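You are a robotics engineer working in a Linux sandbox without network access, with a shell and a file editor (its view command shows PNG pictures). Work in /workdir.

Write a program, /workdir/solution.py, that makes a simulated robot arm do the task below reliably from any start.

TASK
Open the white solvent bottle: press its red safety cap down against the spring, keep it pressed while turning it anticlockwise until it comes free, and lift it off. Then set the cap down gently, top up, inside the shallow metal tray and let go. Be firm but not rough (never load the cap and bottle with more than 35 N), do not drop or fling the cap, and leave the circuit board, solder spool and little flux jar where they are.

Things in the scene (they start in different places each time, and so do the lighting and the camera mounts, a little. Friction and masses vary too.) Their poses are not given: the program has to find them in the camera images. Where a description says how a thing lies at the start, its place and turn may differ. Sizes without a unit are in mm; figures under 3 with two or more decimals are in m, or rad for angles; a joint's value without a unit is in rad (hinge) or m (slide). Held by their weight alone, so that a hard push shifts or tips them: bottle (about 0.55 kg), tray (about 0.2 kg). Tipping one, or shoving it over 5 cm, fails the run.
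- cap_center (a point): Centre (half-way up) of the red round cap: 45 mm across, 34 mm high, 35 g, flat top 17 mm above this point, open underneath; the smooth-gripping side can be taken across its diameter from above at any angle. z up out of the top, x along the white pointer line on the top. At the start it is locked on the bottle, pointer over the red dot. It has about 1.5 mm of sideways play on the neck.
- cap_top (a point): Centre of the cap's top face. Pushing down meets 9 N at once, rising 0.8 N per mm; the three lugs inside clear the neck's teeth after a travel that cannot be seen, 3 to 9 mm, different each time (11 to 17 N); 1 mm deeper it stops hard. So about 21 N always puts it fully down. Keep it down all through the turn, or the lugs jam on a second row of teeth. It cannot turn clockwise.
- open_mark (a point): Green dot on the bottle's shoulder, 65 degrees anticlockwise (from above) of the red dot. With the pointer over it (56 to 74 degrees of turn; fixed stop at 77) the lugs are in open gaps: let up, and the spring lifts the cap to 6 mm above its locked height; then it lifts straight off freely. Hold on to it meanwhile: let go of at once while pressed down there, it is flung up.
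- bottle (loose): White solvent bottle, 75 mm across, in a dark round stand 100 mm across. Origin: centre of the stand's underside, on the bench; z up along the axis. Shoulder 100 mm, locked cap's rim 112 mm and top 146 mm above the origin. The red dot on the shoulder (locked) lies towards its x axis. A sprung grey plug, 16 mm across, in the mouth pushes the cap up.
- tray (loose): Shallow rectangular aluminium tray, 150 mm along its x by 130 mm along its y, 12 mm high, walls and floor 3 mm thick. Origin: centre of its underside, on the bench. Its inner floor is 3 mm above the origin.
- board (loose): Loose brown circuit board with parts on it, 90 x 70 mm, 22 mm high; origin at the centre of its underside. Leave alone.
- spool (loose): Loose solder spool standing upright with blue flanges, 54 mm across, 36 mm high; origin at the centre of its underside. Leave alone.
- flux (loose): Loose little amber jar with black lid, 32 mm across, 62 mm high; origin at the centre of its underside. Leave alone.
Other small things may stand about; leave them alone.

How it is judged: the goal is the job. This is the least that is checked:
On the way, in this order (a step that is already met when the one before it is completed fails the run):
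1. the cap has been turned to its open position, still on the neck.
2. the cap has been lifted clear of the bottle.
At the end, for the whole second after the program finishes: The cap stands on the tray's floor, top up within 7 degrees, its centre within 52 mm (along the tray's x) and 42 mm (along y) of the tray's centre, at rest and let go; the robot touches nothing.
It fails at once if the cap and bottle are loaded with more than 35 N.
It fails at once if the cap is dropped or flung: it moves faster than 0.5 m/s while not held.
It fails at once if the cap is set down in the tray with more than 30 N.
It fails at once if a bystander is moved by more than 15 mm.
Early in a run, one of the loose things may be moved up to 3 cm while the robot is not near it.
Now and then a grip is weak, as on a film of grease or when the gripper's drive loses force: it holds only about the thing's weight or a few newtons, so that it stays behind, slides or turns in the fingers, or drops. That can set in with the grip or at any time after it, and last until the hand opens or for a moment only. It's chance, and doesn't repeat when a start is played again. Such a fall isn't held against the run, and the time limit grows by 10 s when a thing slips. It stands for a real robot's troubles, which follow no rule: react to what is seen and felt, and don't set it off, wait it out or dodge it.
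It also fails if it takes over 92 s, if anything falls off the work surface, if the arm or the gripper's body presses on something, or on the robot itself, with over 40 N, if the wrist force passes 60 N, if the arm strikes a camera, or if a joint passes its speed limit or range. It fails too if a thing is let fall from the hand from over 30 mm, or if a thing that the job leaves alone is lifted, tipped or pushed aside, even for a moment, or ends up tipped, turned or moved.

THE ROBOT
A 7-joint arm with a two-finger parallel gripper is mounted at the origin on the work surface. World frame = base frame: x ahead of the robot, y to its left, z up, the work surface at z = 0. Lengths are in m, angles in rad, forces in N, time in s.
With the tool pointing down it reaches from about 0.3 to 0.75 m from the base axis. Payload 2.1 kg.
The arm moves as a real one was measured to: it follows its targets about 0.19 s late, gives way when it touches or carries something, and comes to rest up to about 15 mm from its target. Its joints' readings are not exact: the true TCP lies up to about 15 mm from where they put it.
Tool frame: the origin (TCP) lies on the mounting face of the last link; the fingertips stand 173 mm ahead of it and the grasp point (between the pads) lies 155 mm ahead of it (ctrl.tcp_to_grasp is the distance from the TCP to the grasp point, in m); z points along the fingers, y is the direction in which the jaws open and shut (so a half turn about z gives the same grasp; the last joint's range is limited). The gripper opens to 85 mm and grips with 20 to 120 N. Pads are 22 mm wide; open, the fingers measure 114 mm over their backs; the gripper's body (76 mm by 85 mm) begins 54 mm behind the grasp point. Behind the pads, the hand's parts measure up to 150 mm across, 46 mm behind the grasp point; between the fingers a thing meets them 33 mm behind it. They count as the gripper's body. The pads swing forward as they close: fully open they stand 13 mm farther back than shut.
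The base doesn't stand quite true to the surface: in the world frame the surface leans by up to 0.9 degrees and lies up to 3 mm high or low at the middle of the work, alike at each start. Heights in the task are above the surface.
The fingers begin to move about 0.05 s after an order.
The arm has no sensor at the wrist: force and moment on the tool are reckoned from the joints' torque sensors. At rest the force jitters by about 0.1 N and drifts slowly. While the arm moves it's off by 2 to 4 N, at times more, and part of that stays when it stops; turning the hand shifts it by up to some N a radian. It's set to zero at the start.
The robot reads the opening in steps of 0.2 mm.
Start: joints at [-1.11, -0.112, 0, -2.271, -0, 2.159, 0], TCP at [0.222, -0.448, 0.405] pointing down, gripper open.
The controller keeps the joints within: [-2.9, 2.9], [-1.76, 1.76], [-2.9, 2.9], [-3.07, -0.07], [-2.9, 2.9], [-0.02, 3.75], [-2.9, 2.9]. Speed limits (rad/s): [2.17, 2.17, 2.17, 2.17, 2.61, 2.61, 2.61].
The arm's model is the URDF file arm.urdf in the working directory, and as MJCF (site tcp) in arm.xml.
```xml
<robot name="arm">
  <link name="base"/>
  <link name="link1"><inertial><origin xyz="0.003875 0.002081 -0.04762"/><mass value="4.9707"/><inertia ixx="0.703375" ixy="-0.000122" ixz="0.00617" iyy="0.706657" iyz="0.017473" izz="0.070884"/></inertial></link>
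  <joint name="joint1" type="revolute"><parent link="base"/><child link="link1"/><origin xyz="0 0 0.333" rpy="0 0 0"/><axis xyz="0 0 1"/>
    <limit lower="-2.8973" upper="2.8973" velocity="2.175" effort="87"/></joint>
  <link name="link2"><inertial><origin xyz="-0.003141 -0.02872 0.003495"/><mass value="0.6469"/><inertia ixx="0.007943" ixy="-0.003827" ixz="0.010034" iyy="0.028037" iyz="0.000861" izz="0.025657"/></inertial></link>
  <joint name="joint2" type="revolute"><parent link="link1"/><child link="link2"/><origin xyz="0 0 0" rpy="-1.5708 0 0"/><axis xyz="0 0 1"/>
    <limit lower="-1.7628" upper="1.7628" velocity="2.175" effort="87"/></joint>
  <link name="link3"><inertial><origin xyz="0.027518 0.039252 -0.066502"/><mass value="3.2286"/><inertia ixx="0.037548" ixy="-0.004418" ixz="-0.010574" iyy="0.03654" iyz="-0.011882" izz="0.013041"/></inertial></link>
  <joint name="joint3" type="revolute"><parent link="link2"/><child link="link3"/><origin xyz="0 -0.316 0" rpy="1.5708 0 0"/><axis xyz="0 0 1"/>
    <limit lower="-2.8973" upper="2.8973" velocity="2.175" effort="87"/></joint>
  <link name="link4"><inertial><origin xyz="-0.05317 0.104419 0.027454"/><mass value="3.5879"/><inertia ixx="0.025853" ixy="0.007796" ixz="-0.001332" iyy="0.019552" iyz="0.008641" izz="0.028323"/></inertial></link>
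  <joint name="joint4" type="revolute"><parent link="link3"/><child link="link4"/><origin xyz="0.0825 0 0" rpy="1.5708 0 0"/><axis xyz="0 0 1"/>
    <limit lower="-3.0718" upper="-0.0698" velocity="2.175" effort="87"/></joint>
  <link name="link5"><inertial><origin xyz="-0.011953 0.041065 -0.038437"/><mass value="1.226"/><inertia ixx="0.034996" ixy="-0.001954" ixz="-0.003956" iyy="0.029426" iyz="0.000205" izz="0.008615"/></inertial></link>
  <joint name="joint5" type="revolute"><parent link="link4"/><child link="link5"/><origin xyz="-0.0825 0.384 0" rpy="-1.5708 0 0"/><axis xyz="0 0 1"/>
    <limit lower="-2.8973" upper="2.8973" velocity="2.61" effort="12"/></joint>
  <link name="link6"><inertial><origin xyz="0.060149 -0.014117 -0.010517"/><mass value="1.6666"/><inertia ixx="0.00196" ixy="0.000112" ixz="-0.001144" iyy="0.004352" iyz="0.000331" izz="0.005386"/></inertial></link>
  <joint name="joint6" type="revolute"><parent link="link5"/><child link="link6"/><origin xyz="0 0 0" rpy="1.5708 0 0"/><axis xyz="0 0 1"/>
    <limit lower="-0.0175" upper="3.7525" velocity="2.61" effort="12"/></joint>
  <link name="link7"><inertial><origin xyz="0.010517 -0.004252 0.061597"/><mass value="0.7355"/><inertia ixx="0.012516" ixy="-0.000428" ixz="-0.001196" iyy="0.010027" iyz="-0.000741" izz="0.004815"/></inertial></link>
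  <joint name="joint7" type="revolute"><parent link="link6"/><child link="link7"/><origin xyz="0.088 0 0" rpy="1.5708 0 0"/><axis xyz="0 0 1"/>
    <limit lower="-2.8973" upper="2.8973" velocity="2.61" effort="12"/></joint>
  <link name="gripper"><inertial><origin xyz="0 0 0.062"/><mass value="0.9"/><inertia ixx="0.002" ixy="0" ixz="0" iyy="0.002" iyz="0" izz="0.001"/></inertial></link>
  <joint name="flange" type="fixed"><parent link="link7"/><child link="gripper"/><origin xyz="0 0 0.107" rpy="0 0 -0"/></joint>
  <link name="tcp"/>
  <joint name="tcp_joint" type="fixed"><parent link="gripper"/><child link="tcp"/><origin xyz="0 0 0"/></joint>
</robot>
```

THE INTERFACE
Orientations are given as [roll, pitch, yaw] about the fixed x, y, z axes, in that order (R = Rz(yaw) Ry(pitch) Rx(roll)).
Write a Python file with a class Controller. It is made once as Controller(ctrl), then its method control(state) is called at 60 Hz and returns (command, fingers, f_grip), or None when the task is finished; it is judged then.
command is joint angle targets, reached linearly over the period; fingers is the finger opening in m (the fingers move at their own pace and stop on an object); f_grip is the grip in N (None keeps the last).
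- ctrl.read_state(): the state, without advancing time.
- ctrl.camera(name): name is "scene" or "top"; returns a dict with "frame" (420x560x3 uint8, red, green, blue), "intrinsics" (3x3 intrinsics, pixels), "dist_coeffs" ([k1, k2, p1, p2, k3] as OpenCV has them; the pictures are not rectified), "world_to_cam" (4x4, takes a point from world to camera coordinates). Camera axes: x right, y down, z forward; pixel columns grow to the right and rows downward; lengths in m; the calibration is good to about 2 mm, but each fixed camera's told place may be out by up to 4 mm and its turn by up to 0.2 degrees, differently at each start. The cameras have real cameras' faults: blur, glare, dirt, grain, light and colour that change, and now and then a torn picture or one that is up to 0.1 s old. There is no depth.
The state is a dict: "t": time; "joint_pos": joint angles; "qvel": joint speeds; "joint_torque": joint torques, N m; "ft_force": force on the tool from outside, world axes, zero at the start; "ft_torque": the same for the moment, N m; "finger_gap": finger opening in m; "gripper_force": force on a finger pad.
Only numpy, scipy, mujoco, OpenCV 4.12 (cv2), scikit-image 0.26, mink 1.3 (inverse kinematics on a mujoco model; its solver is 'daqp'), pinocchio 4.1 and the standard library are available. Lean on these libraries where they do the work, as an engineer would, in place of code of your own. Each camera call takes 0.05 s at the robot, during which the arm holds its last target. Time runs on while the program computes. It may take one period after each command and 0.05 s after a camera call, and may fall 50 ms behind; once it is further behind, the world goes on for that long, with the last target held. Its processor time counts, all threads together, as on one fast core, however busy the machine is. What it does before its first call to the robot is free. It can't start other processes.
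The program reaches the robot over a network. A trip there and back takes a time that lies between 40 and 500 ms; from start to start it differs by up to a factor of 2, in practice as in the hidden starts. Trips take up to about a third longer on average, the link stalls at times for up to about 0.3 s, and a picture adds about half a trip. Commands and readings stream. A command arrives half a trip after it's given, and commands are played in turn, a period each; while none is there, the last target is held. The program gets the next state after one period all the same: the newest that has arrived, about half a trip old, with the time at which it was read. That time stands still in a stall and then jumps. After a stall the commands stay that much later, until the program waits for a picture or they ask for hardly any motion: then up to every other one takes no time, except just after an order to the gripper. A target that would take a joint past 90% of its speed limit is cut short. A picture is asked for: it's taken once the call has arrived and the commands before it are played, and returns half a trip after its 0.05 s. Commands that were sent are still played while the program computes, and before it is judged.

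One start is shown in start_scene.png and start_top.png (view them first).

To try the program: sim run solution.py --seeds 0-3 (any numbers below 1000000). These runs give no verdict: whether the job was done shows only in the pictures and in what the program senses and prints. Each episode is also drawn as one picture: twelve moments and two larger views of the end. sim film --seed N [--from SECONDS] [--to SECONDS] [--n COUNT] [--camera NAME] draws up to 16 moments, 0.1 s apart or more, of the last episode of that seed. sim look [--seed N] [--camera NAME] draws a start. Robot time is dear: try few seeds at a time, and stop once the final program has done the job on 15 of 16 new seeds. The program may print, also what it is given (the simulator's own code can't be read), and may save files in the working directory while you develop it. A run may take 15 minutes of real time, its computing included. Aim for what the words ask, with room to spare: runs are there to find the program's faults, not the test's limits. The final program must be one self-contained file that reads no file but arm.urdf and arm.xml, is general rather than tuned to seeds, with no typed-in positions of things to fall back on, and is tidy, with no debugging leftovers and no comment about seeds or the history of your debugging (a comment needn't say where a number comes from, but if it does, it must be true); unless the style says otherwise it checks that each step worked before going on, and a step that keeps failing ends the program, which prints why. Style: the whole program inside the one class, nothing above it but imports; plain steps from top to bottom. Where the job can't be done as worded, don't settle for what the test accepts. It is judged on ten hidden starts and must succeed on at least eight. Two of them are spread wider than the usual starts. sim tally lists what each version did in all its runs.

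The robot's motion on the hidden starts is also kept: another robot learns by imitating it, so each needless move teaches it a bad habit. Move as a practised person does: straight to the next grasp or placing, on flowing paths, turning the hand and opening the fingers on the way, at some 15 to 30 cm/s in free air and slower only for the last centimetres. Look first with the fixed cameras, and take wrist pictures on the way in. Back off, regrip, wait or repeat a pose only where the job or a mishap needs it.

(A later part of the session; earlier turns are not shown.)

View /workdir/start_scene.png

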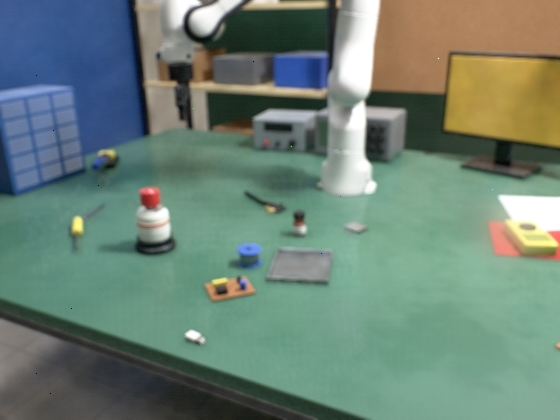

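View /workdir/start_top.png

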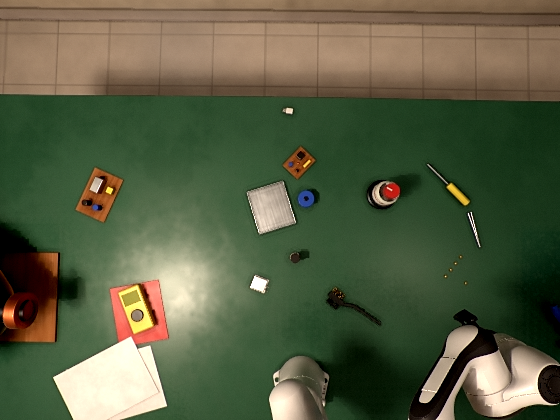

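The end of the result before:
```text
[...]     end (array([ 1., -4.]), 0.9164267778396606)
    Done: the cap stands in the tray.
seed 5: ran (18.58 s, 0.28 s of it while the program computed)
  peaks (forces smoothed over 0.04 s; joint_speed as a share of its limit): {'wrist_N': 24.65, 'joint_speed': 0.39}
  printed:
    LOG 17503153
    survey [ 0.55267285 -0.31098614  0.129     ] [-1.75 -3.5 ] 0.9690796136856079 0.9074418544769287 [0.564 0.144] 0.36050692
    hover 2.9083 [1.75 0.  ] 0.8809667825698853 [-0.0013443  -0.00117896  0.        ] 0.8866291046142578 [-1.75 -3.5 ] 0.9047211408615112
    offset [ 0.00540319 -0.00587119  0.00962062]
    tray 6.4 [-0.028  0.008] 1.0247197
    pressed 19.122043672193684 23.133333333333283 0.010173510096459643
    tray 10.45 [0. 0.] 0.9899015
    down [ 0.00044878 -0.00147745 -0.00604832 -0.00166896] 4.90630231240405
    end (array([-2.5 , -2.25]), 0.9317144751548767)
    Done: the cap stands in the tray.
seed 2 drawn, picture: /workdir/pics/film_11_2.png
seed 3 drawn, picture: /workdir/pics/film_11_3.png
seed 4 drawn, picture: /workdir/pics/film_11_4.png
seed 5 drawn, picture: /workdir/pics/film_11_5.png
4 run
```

View /workdir/dev/v4.png

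View /workdir/dev/v5.png

```bash
cd /workdir; cat > dev/p4.py <<'E'
import sys,numpy as np,cv2
sys.path.insert(0,'dev'); from load import load; from plot import plot
ims=[]
for s in sys.argv[1:]:
    log,_=load(s); L=[l for l in log if l['step'].startswith('grasp_cap/close') and l['finger_gap']<.067]
    y=L[0]['pose'][3]; F=np.array([l['ft_force'] for l in L]); F-=F[5:15].mean(0)
    g=np.array([l['finger_gap'] for l in L])*1000
    ims.append(plot(66-g,[(s+' F across, along(toward cam), z vs 66-gap',np.clip(np.c_[F@[np.cos(y),np.sin(y),0],F@[-np.sin(y),np.cos(y),0],F[:,2]],-5,5))]))
cv2.imwrite('dev/v.png',np.vstack(ims))
E
python dev/p4.py 2 3 4 5
```

View /workdir/dev/v.png

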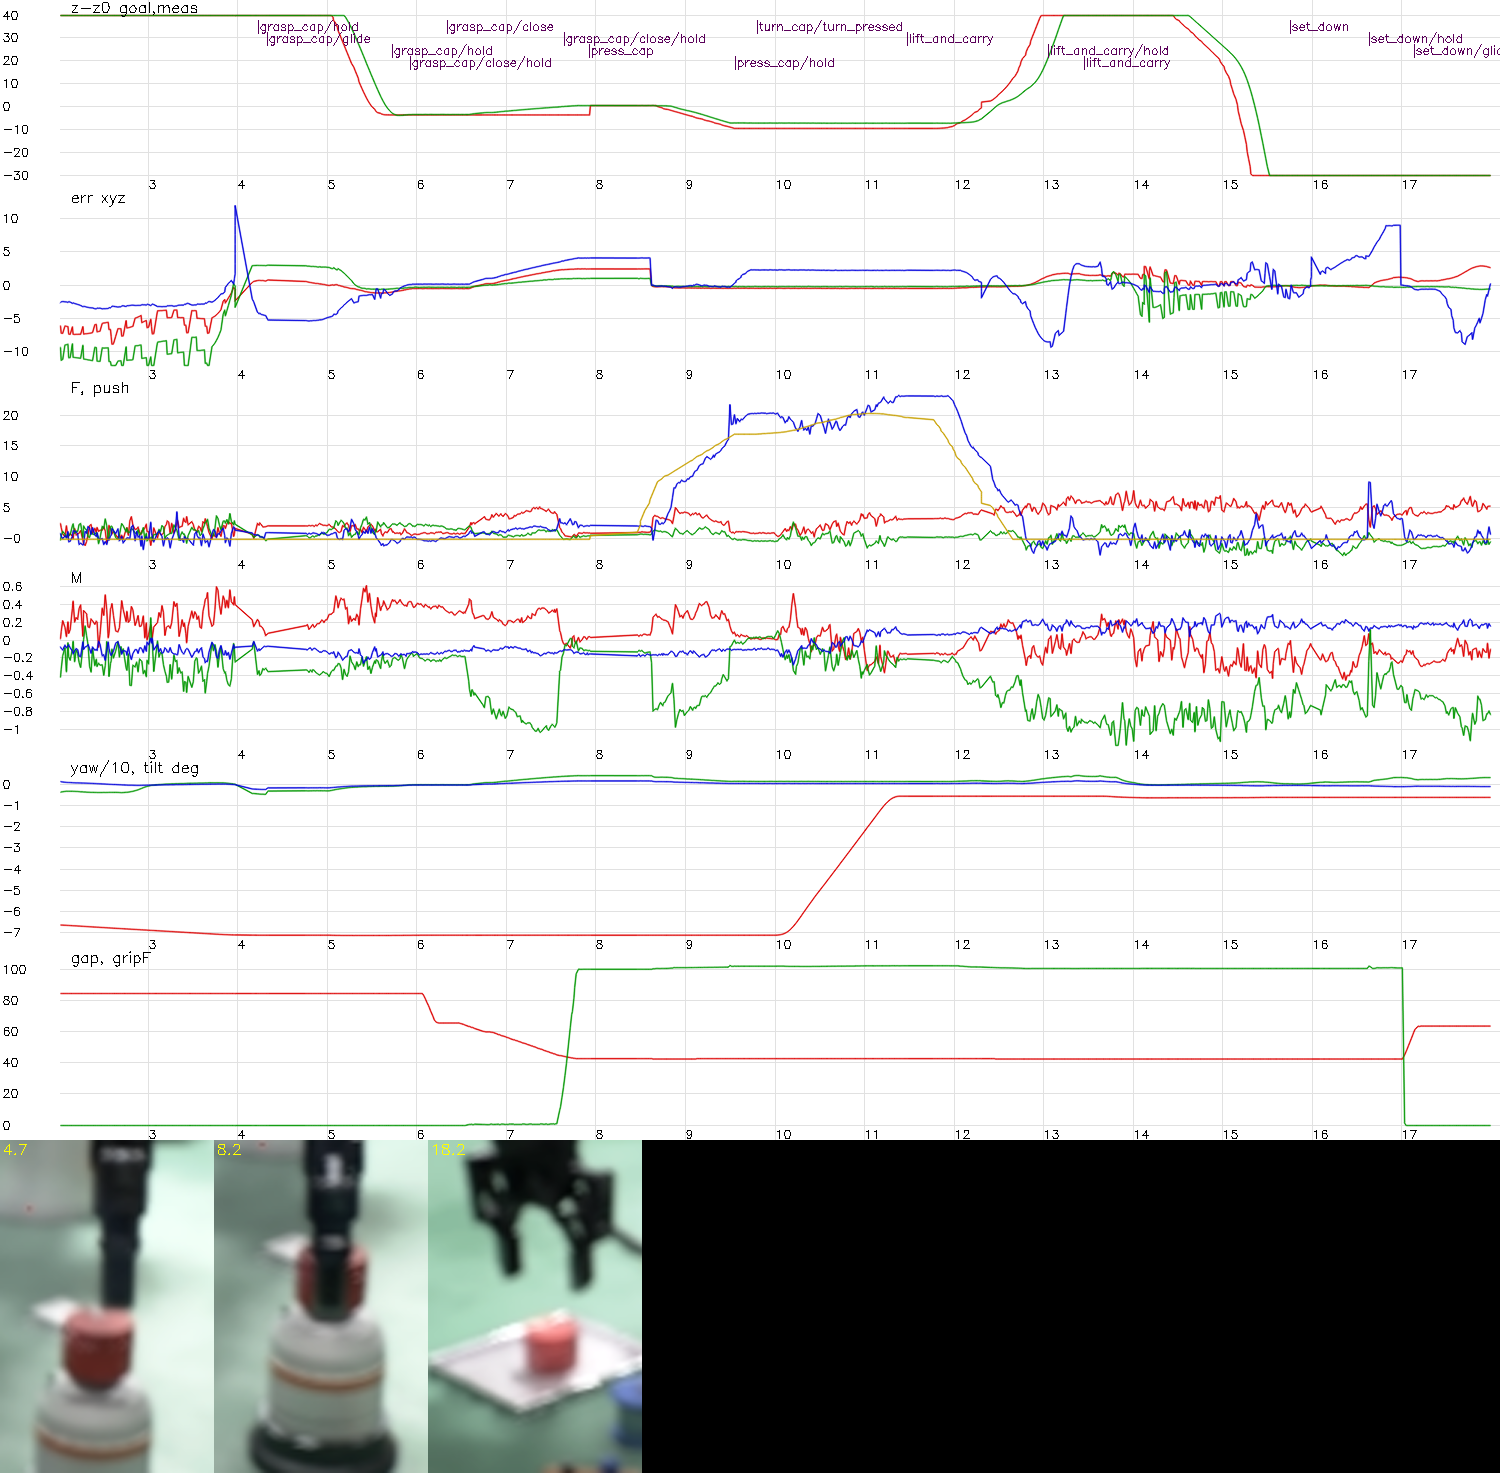

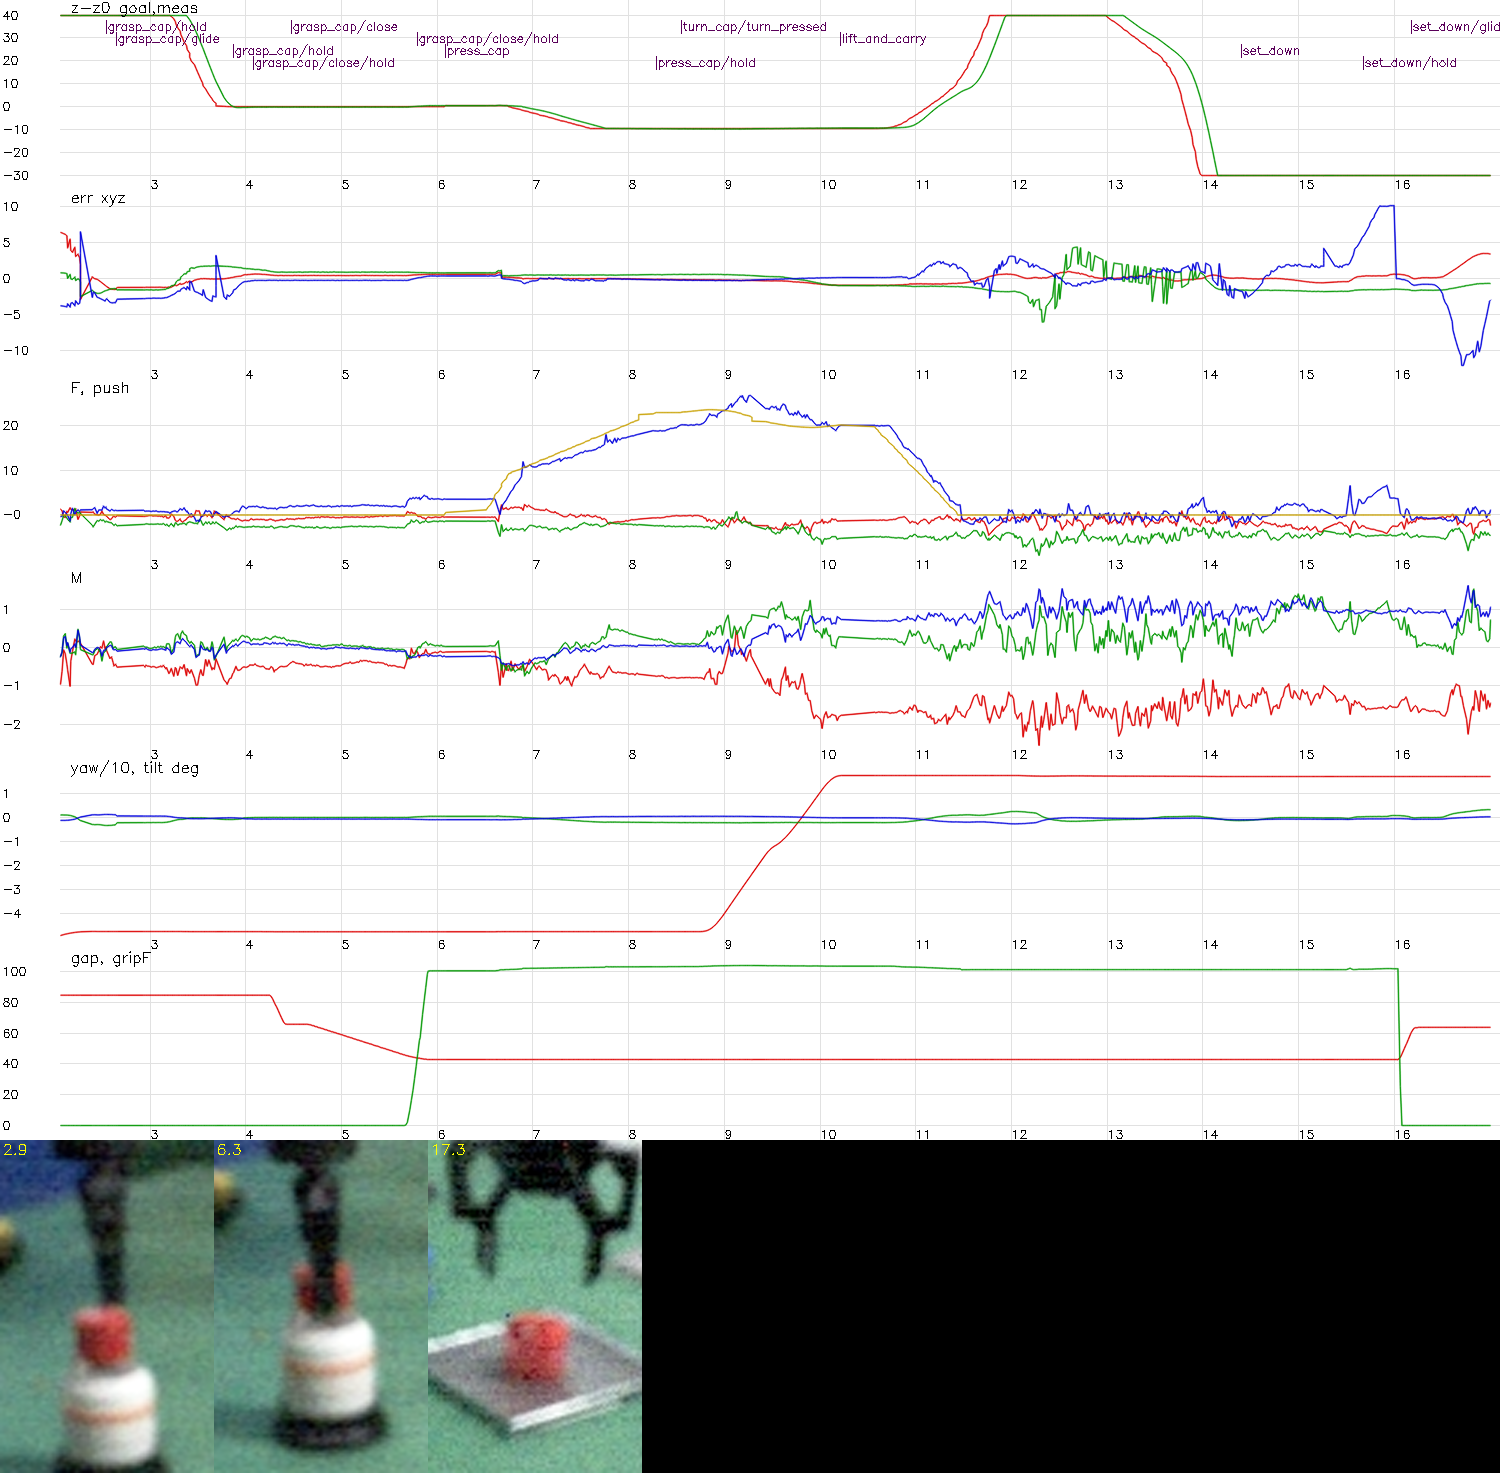

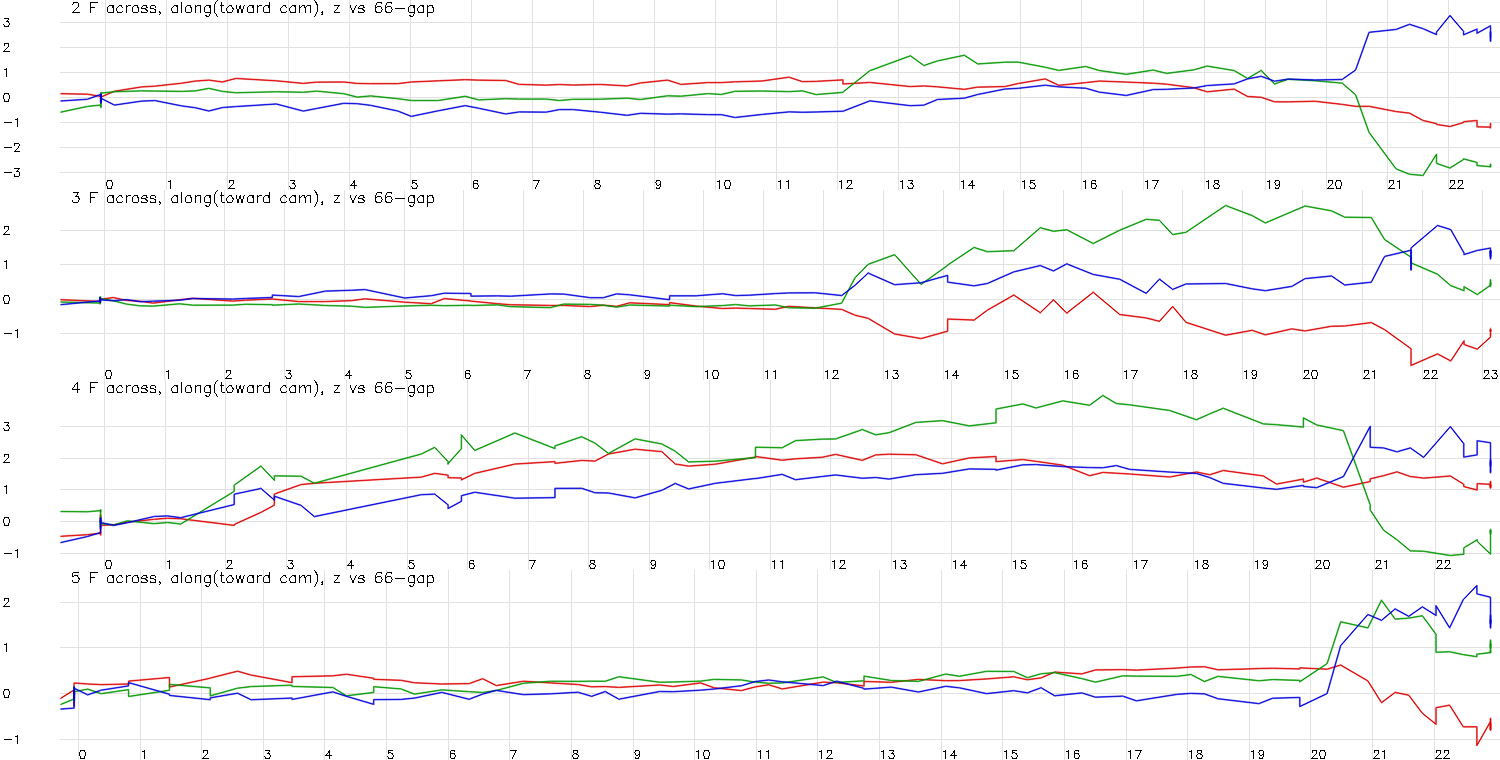

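```bash
cd /workdir; python - <<'E'
s=open('solution.py').read()
a=s.index("    # ---------------------------------------------------------------- the job"); b=s.index("    # ---------------------------------------------------------------- moving")
s=s[:a]+'''    # ---------------------------------------------------------------- the job

    def job(self):
        self.start_plan()
        try:
            self.survey()
            for _ in range(self.TRIES):
                try:
                    yield from self.line_up()
                    yield from self.grasp_cap()
                    if self.locked:
                        yield from self.press_cap()
                        self.update_tray()
                        yield from self.turn_cap()
                    yield from self.lift_and_carry()
                    yield from self.set_down()
                    yield from self.release()
                    print("Done: the cap stands in the tray.")
                    return
                except self.Mishap as mishap:
                    print(f"At {self.state['t']:.1f} s: {mishap}.")
                yield from self.let_go()
                if self.cap_lost:
                    yield from self.search_cap()
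                    if self.cap_in_tray():
                        print("Done: the cap stands in the tray.")
                        return
                if self.state["t"] > self.LAST_START:
                    break
            print("Stopped: the job kept failing.")
        except self.Mishap as mishap:
            print(f"Stopped: {mishap}.")

    def survey(self):
        """Finds the cap and the tray while the arm is out of the way."""
        for _ in range(5):
            top, self.first_scene = self.look("top"), self.look("scene")
            self.cap, cap_fit = self.find_cap(top, self.first_scene, self.LOCKED_Z)
            self.tray, self.tray_score = self.find_tray(top, self.bench, self.in_reach)
            self.first_cap = self.cap
            print("survey", self.cap, cap_fit, self.tray, self.tray_score)
            if cap_fit > 0.85 and self.tray_score > 0.1 and self.match_cap(self.first_scene, self.cap, 10)[1] > 0.6:
                return
        raise self.Mishap("the cap or the tray cannot be seen")

    def line_up(self):
        """Comes in over the cap and works out the grasp from a picture of fingers and cap.

        The jaws close along the scene camera's line of sight, so that the picture shows
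        the two errors that matter most: across the narrow pads, and in height.
        """
        sight = self.camera_place(self.first_scene) - self.cap
        yaw = np.arctan2(sight[1], sight[0]) - np.pi / 2
        hover = self.aim(self.cap, yaw) + self.HOVER * self.UP
        if np.linalg.norm(hover[:2] - self.goal[:2]) > 0.05:
            yield from self.glide([(hover + 0.03 * self.UP, self.FAST), (hover, 0.15)], 0.6)
        else:
            yield from self.glide([(hover, 0.15)], 0.5)
        for _ in range(4):
            yield from self.hold(0.1)
            scene = self.look("scene")
            moved, bottle_fit = self.track_bottle(scene)
            if self.on_bottle and bottle_fit > 0.6:
                self.cap = self.first_cap + moved
            hand_pixels, hand_fit = self.match_hand(scene)
            cap_pixels, cap_fit = self.match_cap(scene, self.cap, 10)
            print("hover", self.state["t"], hand_pixels, hand_fit, moved, bottle_fit, cap_pixels, cap_fit)
            if hand_fit > 0.7 and cap_fit > 0.7 and (bottle_fit > 0.6 or not self.on_bottle):
                break
        else:
            self.cap_lost = True
            raise self.Mishap("the fingers and the cap cannot be made out")
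        grasp = self.aim(self.cap, yaw)
        miss = self.project(scene, self.cap) + cap_pixels - self.project(scene, grasp[:3]) - hand_pixels
        grasp[:3] += self.shift_along(scene, self.cap, miss, [[np.cos(yaw), np.sin(yaw), 0], [0, 0, 1]])
        print("offset", grasp - self.aim(self.cap, yaw))
        self.grasp = grasp + self.GRASP_HEIGHT * self.UP
        if self.locked or not self.on_bottle:
            self.bench_z = self.grasp[2] - self.cap[2] + self.CAP_HEIGHT / 2

    def grasp_cap(self):
        """Goes down around the cap and closes the fingers, gently over the last stretch."""
        self.tare()
        for pose in self.path([(self.grasp + 0.045 * self.UP, 0.12), (self.grasp, 0.09)], 0.45):
            yield self.command(pose)
            if self.force() > 8:
                raise self.Mishap("a finger came down on something")
        self.fingers = 0.066
        yield from self.hold(0.2)
        self.in_contact = True
        self.tare()
        while self.fingers > 0.042:
            self.fingers -= 0.06 * self.DT
            yield self.command(self.goal)
        self.fingers = 0.0
        yield from self.hold(0.2)
        for _ in range(60):
            if self.state["finger_gap"] < 2 * self.CAP_RADIUS:
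                break
            yield self.command(self.goal)
        self.check_grip()
        self.grasp[:3] = self.pose[:3]
        self.restart_from(self.grasp)

    def check_grip(self):
        if abs(self.state["finger_gap"] - 2 * self.CAP_RADIUS) > 0.007:
            self.cap_lost = not self.on_bottle
            raise self.Mishap("the cap is not between the fingers")

    def press_cap(self):
        """Takes up the spring's preload, then follows the spring gently down to the stop."""
        while self.force() < self.PRESS - 2.5 and self.push < self.PRESS + 2:
            self.push += (35 if self.push < self.PRELOAD else 9) * self.DT
            travel = np.clip((self.push - self.PRELOAD) / self.SPRING, 0, self.LONGEST_TRAVEL)
            yield self.command(self.grasp - travel * self.UP)
            self.check_depth()
        yield from self.hold(0.1)

    def check_depth(self):
        """The hand must not be lower than the spring allows at this force."""
        allowed = np.clip((self.force() - self.PRELOAD + 3) / self.SPRING, 0, self.LONGEST_TRAVEL)
        if self.turned > 0:
            allowed += self.SPRING_RISE
        if self.grasp[2] - self.pose[2] > allowed + 0.003:
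            raise self.Mishap("the fingers slid down the cap")

    def update_tray(self):
        """Looks again, as the tray may have been moved. Keeps the old place if the arm hides it."""
        steps = np.arange(-40, 41) * self.CELL
        grid = self.tray + np.dstack(np.meshgrid(steps, steps, indexing="ij"))
        tray, score = self.find_tray(self.look("top"), grid, np.linalg.norm(grid - self.tray, axis=2) < 0.045)
        print("tray", self.state["t"], tray - self.tray, score / self.tray_score)
        if score > 0.5 * self.tray_score:
            self.tray = tray

    def turn_cap(self):
        """Turns to the open mark: by counting the angle, or back from the stop if the count failed."""
        self.check_depth()
        print("pressed", self.force(), self.push, self.grasp[2] - self.pose[2])
        if self.force() < self.PRESS - 6:
            raise self.Mishap("the cap is not pressed down")
        self.push += np.clip(self.PRESS - self.force(), -2, 2)
        if self.count_failed:
            yield from self.turn_pressed(self.STOP_ANGLE + 0.1, 0.4, self.feels_stop)
            self.turned, self.count_failed = self.STOP_ANGLE, False
        yield from self.turn_pressed(self.OPEN_ANGLE - self.turned, self.TURN_SPEED)
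        self.locked = False

    def turn_pressed(self, angle, speed, until=lambda: False):
        start, turned = self.pose.copy(), self.turned
        path = self.path([(self.goal + angle * self.ANTICLOCKWISE, self.FAST)], 0.35, speed)
        for pose in [*path, *[path[-1]] * self.DELAY]:
            yield self.command(pose)
            self.turned = turned + self.pose[3] - start[3]
            if start[2] - self.pose[2] > 0.0025 or self.force() < self.PRELOAD:
                self.locked = abs(self.turned - self.OPEN_ANGLE) > np.radians(8)
                raise self.Mishap("the cap slipped during the turn")
            if until():
                yield from self.hold(0.25)
                return

    def feels_stop(self):
        return False

    def lift_and_carry(self):
        """Lets the spring up, draws the cap straight off and takes it to just above the tray."""
        start, push = np.r_[self.grasp[:3], self.goal[3]], self.push
        place = self.aim(np.r_[self.tray, 0], start[3])
        place[2] = self.bench_z + self.TRAY_FLOOR
        if self.on_bottle:
            legs = [(start + 0.014 * self.UP, 0.03), (start + 0.035 * self.UP, 0.06), (start + 0.072 * self.UP, 0.15)]
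        else:
            legs = [(start + 0.01 * self.UP, 0.05), (np.r_[start[:2], place[2] + 0.125, start[3]], 0.2)]
        legs += [(place + 0.125 * self.UP, self.FAST), (place + 0.03 * self.UP, 0.2),
                 (place + 0.012 * self.UP, 0.06), (place - 0.025 * self.UP, 0.025)]
        self.route = iter(self.path(legs, 0.55))
        self.place = place
        for count, pose in enumerate(self.route):
            self.push = push * max(1 - count * self.DT / 0.9, 0)
            yield self.command(pose)
            self.check_grip()
            if self.on_bottle and self.force() < -2.5 and self.load() < -3:
                yield from self.hold(0.4)
                print("caught?", self.force(), self.load(), self.pose - self.grasp)
                if self.load() < -2.8:
                    self.locked = self.count_failed = True
                    raise self.Mishap("the cap is still caught on the bottle")
            if np.linalg.norm(pose[:2] - start[:2]) > 0.02:
                self.on_bottle = self.in_contact = False
            if np.linalg.norm(pose[:3] - place[:3]) < 0.02:
                return

    def set_down(self):
        """Goes on down until the tray carries the cap."""
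        self.in_contact = True
        self.tare()
        for pose in self.route:
            yield self.command(pose)
            self.check_grip()
            if self.force() > 1.5 and self.load() > 2.5:
                yield from self.hold(0.2)
                print("down", self.pose - self.place, self.force(), self.load())
                if self.load() > 2.5:
                    return
        yield from self.hold(0.3)
        if self.load() < 2.5:
            self.cap_lost = True
            raise self.Mishap("the tray's floor was not felt")

    def release(self):
        """Opens the fingers, draws them up and checks that the cap stayed."""
        self.restart_from(np.r_[self.goal[:2], self.pose[2], self.goal[3]])
        self.fingers = self.RELEASE
        yield from self.wait_for_fingers()
        self.in_contact = False
        yield from self.glide([(self.goal + 0.06 * self.UP, 0.15)], 0.45)
        for _ in range(2):
            pixels, fit = self.match_cap(self.look("scene"), np.r_[self.tray, self.TRAY_FLOOR + self.CAP_HEIGHT / 2], 15)
            print("end", pixels, fit)
            if fit > 0.7 and np.abs(pixels).max() < 10:
                return
        self.cap_lost = True
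        raise self.Mishap("the cap is not seen in the tray")

    def wait_for_fingers(self):
        for _ in range(90):
            yield self.command(self.goal)
            if self.state["finger_gap"] > min(self.fingers - 0.004, 0.07):
                return
        raise self.Mishap("the fingers do not open")

    # ---------------------------------------------------------------- after a mishap

    def let_go(self):
        """Stops, puts a lifted bottle back or lets the spring up, and opens the fingers."""
        print("let go", self.force(), self.pose - self.grasp, np.degrees(self.turned), self.state["gripper_force"])
        if self.push > self.PRELOAD / 2:
            self.restart_from(np.r_[self.goal[:2], self.pose[2], self.goal[3]])
            highest = self.goal[2] + 0.022
            while (self.push > 0 or self.force() > 2.5) and self.goal[2] < highest:
                self.push = max(self.push - 30 * self.DT, 0)
                yield self.command(self.goal + 0.015 * self.DT * self.UP)
        elif self.on_bottle and self.fingers == 0 and self.state["finger_gap"] > 0.038:
            yield from self.glide([(np.r_[self.grasp[:3], self.goal[3]], 0.05)], 0.4)
        else:
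            for share in np.linspace(1, 0, 15):
                yield self.command(self.goal + share * self.motion)
        self.push = 0.0
        yield from self.hold(0.2)
        self.fingers = self.WIDE
        yield from self.wait_for_fingers()
        self.in_contact = False

    def search_cap(self):
        yield from self.glide([(np.r_[self.goal[:2], 0.25, self.goal[3]], 0.2), (self.home, self.FAST)], 0.6)
        self.look("top"), self.look("scene")
        raise self.Mishap("the cap is lost")

    # ---------------------------------------------------------------- feeling

    def sense(self, state):
        self.state = state
        self.measured.update(state["joint_pos"])
        self.tool = self.measured.get_transform_frame_to_world("tcp", "site").as_matrix()
        self.pose = np.r_[self.tool[:3, 3] + self.ctrl.tcp_to_grasp * self.tool[:3, 2],
                          np.arctan2(self.tool[1, 0], self.tool[0, 0])]
        self.readings.append((state["ft_force"][2], state["ft_torque"][2]))

    def tare(self):
        self.rest = np.array(self.readings)[-12:, 0].mean()

    def force(self):
        """Upward force on the hand since the last tare."""
        return np.array(self.readings)[-6:, 0].mean() - self.rest

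    def load(self):
        """A small upward force, told both by the force reading and by how far the arm gives."""
        return (self.force() + self.push + self.VERTICAL_K * (self.pose[2] - self.sent[0][1])) / 2

'''+s[b:]
s=s.replace('''        self.goal = self.home = self.pose.copy()
        self.solve(self.goal)
        self.sent = deque([(self.planned.q, self.goal[2])] * self.DELAY, maxlen=self.DELAY)
''','''        self.home = self.pose.copy()
        self.restart_from(self.home)

    def restart_from(self, pose):
        """Takes a nearby pose as the plan, at rest."""
        self.goal = pose.copy()
        self.solve(pose)
        self.sent = deque([(self.planned.q, pose[2])] * self.DELAY, maxlen=self.DELAY)

    def aim(self, point, yaw):
        """The pose, by the joints' readings, that puts the grasp point at a point seen by the cameras."""
        outward = point[:2] / np.linalg.norm(point[:2])
        radial, sideways, up = self.ARM_ERROR
        return np.r_[point[:2] + radial * outward + sideways * outward[::-1] * [-1, 1], point[2] + up, yaw]
''')
s=s.replace("        self.goal = np.array(pose)\n","        self.motion, self.goal = pose - self.goal, np.array(pose)\n")
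s=s.replace("""            for share in np.linspace(1, 0, 15):
                yield self.command(self.goal + share * self.motion)""","""            for _ in range(15):
                yield self.command(self.goal + 0.8 * self.motion)""")
s=s.replace("    DELAY = 11 ","    ARM_ERROR = (0.008, -0.0035, 0.006)     # to add to a target: outward, sideways, up\n    DELAY = 11 ")
s=s.replace("PRELOAD, SPRING, LONGEST_TRAVEL = 9.0, 800.0, 0.010","PRELOAD, SPRING = 9.0, 800.0\n    LONGEST_TRAVEL, SPRING_RISE = 0.010, 0.006")
s=s.replace("GRASP_HEIGHT = 0.004","GRASP_HEIGHT = 0.005")
s=s.replace("self.on_bottle, self.unlocked, self.part_turned = True, False, False","""self.on_bottle = self.locked = True
        self.cap_lost = self.count_failed = False
        self.turned = 0.0""")
s=s.replace("""        self.grid = np.dstack(np.meshgrid(np.arange(0.12, 0.9, self.CELL),
                                          np""","""        self.bench = np.dstack(np.meshgrid(np.arange(0.12, 0.9, self.CELL),
                                           np""").replace("norm(self.grid, axis=2)","norm(self.bench, axis=2)")
s=s.replace("def plan_view(self, picture, image, height):","def plan_view(self, picture, image, grid, height):").replace("on the grid, as","on a grid over the bench, as").replace("np.dstack([self.grid, np.full(self.in_reach.shape, height)])","np.dstack([grid, np.full(grid.shape[:2], height)])")
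s=s.replace("self.redness(top), height +","self.redness(top), self.bench, height +").replace("(9, 9)), height)","(9, 9)), self.bench, height)").replace("np.r_[self.grid.reshape","np.r_[self.bench.reshape")
s=s.replace("def find_tray(self, picture, region)","def find_tray(self, picture, grid, region)").replace("astype(np.float32), 0.010)","astype(np.float32), grid, 0.010)").replace("return self.grid.reshape","return grid.reshape")
open('solution.py','w').write(s)
# fault: the first turn is cut short, so the lift test and the stop search are exercised
p=s.replace("yield from self.turn_pressed(self.OPEN_ANGLE - self.turned, self.TURN_SPEED)","yield from self.turn_pressed(self.OPEN_ANGLE - self.turned if self.turned else 0.75, self.TURN_SPEED)").replace("self.STOP_ANGLE + 0.1, 0.4","0.85, 0.4")
open('dev/probe.py','w').write(p)
E
dev/run.sh 5-6 dev/probe.py; for s in 5 6; do python dev/show.py $s; done
```

View /workdir/dev/v5.png

View /workdir/dev/v6.png

```text
seed 5: ran (26.17 s, 0.1 s of it while the program computed)
  peaks (forces smoothed over 0.04 s; joint_speed as a share of its limit): {'wrist_N': 25.86, 'joint_speed': 0.4}
  printed:
    LOG 17746944
    survey [ 0.55267285 -0.31098614  0.129     ] 0.9690796136856079 [0.564 0.144] 0.36050692
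    hover 2.9167 [ 1.5  -0.25] 0.8603679537773132 [ 0.00033866 -0.00054391  0.        ] 0.9100053310394287 [-1.25 -3.5 ] 0.9000647068023682
    offset [-0.00169936  0.00184655  0.00260713  0.        ]
    tray 6.675 [-0.028  0.008] 1.0262197
    pressed 19.24663050714114 22.53333333333329 0.010159162079549727
    caught? -4.799862289268064 -5.949840595953911 [-1.84573204e-03 -1.60431192e-04 -1.04202405e-03  7.49303817e-01]
    At 9.3 s: the cap is still caught on the bottle.
    let go -4.799862289268064 [-1.84573204e-03 -1.60431192e-04 -1.04202405e-03  7.49303817e-01] 42.83959520485779 102.00107613578439
    hover 12.0167 [ 1.75 -0.75] 0.8605630397796631 [-0.00337905  0.00208867  0.        ] 0.9241980314254761 [-1.5  -0.25] 0.9206803441047668
    offset [-0.00043718  0.00047459 -0.00715434  0.        ]
    tray 15.1833 [0. 0.] 1.010115
    pressed 21.30114424238065 16.23333333333335 0.0021074699500882588
    down [-0.00149724  0.00349067  0.0033048   0.00383498] 6.474746589197012 4.961924602994595
    end [ 0.75 -1.5 ] 0.9388415217399597
    Done: the cap stands in the tray.
seed 6: ran (26.57 s, 0.18 s of it while the program computed)
  peaks (forces smoothed over 0.04 s; joint_speed as a share of its limit): {'wrist_N': 25.82, 'joint_speed': 0.4}
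  printed:
    LOG 17746945
    survey [0.5079692  0.14699668 0.129     ] 0.9834675192832947 [ 0.588 -0.156] 0.40396035
    hover 4.0417 [ 2.  -0.5] 0.910371720790863 [0. 0. 0.] 0.971836507320404 [-1.25 -0.75] 0.8571602702140808
    offset [ 0.00101242 -0.0023593  -0.00283915  0.        ]
    tray 7.3333 [0.024 0.   ] 1.0046008
    pressed 19.395259597555597 17.28333333333334 0.007928585956426815
    caught? -5.46651612413931 -5.969657966334377 [-2.53836690e-03 -7.23948464e-04 -3.76657463e-03  7.59841874e-01]
    At 9.9 s: the cap is still caught on the bottle.
    let go -5.46651612413931 [-2.53836690e-03 -7.23948464e-04 -3.76657463e-03  7.59841874e-01] 43.64112358527331 101.85810919851065
    hover 12.6667 [2.   0.25] 0.8944160342216492 [-0.00417406 -0.00062735  0.        ] 0.9328553080558777 [-1.5   1.75] 0.9254568815231323
    offset [ 0.00119638 -0.00278801 -0.0069578   0.        ]
    tray 16.15 [ 0.    -0.004] 1.0277393
    pressed 20.370263683375725 17.433333333333337 0.001992114004747886
    down [ 0.00124431 -0.00441551  0.01181166  0.00263752] 4.201061709678198 4.220927074124955
    end [-1.5  -0.25] 0.9260733723640442
    Done: the cap stands in the tray.
seed 5 drawn, picture: /workdir/pics/film_13_5.png
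seed 6 drawn, picture: /workdir/pics/film_13_6.png
2 run
```

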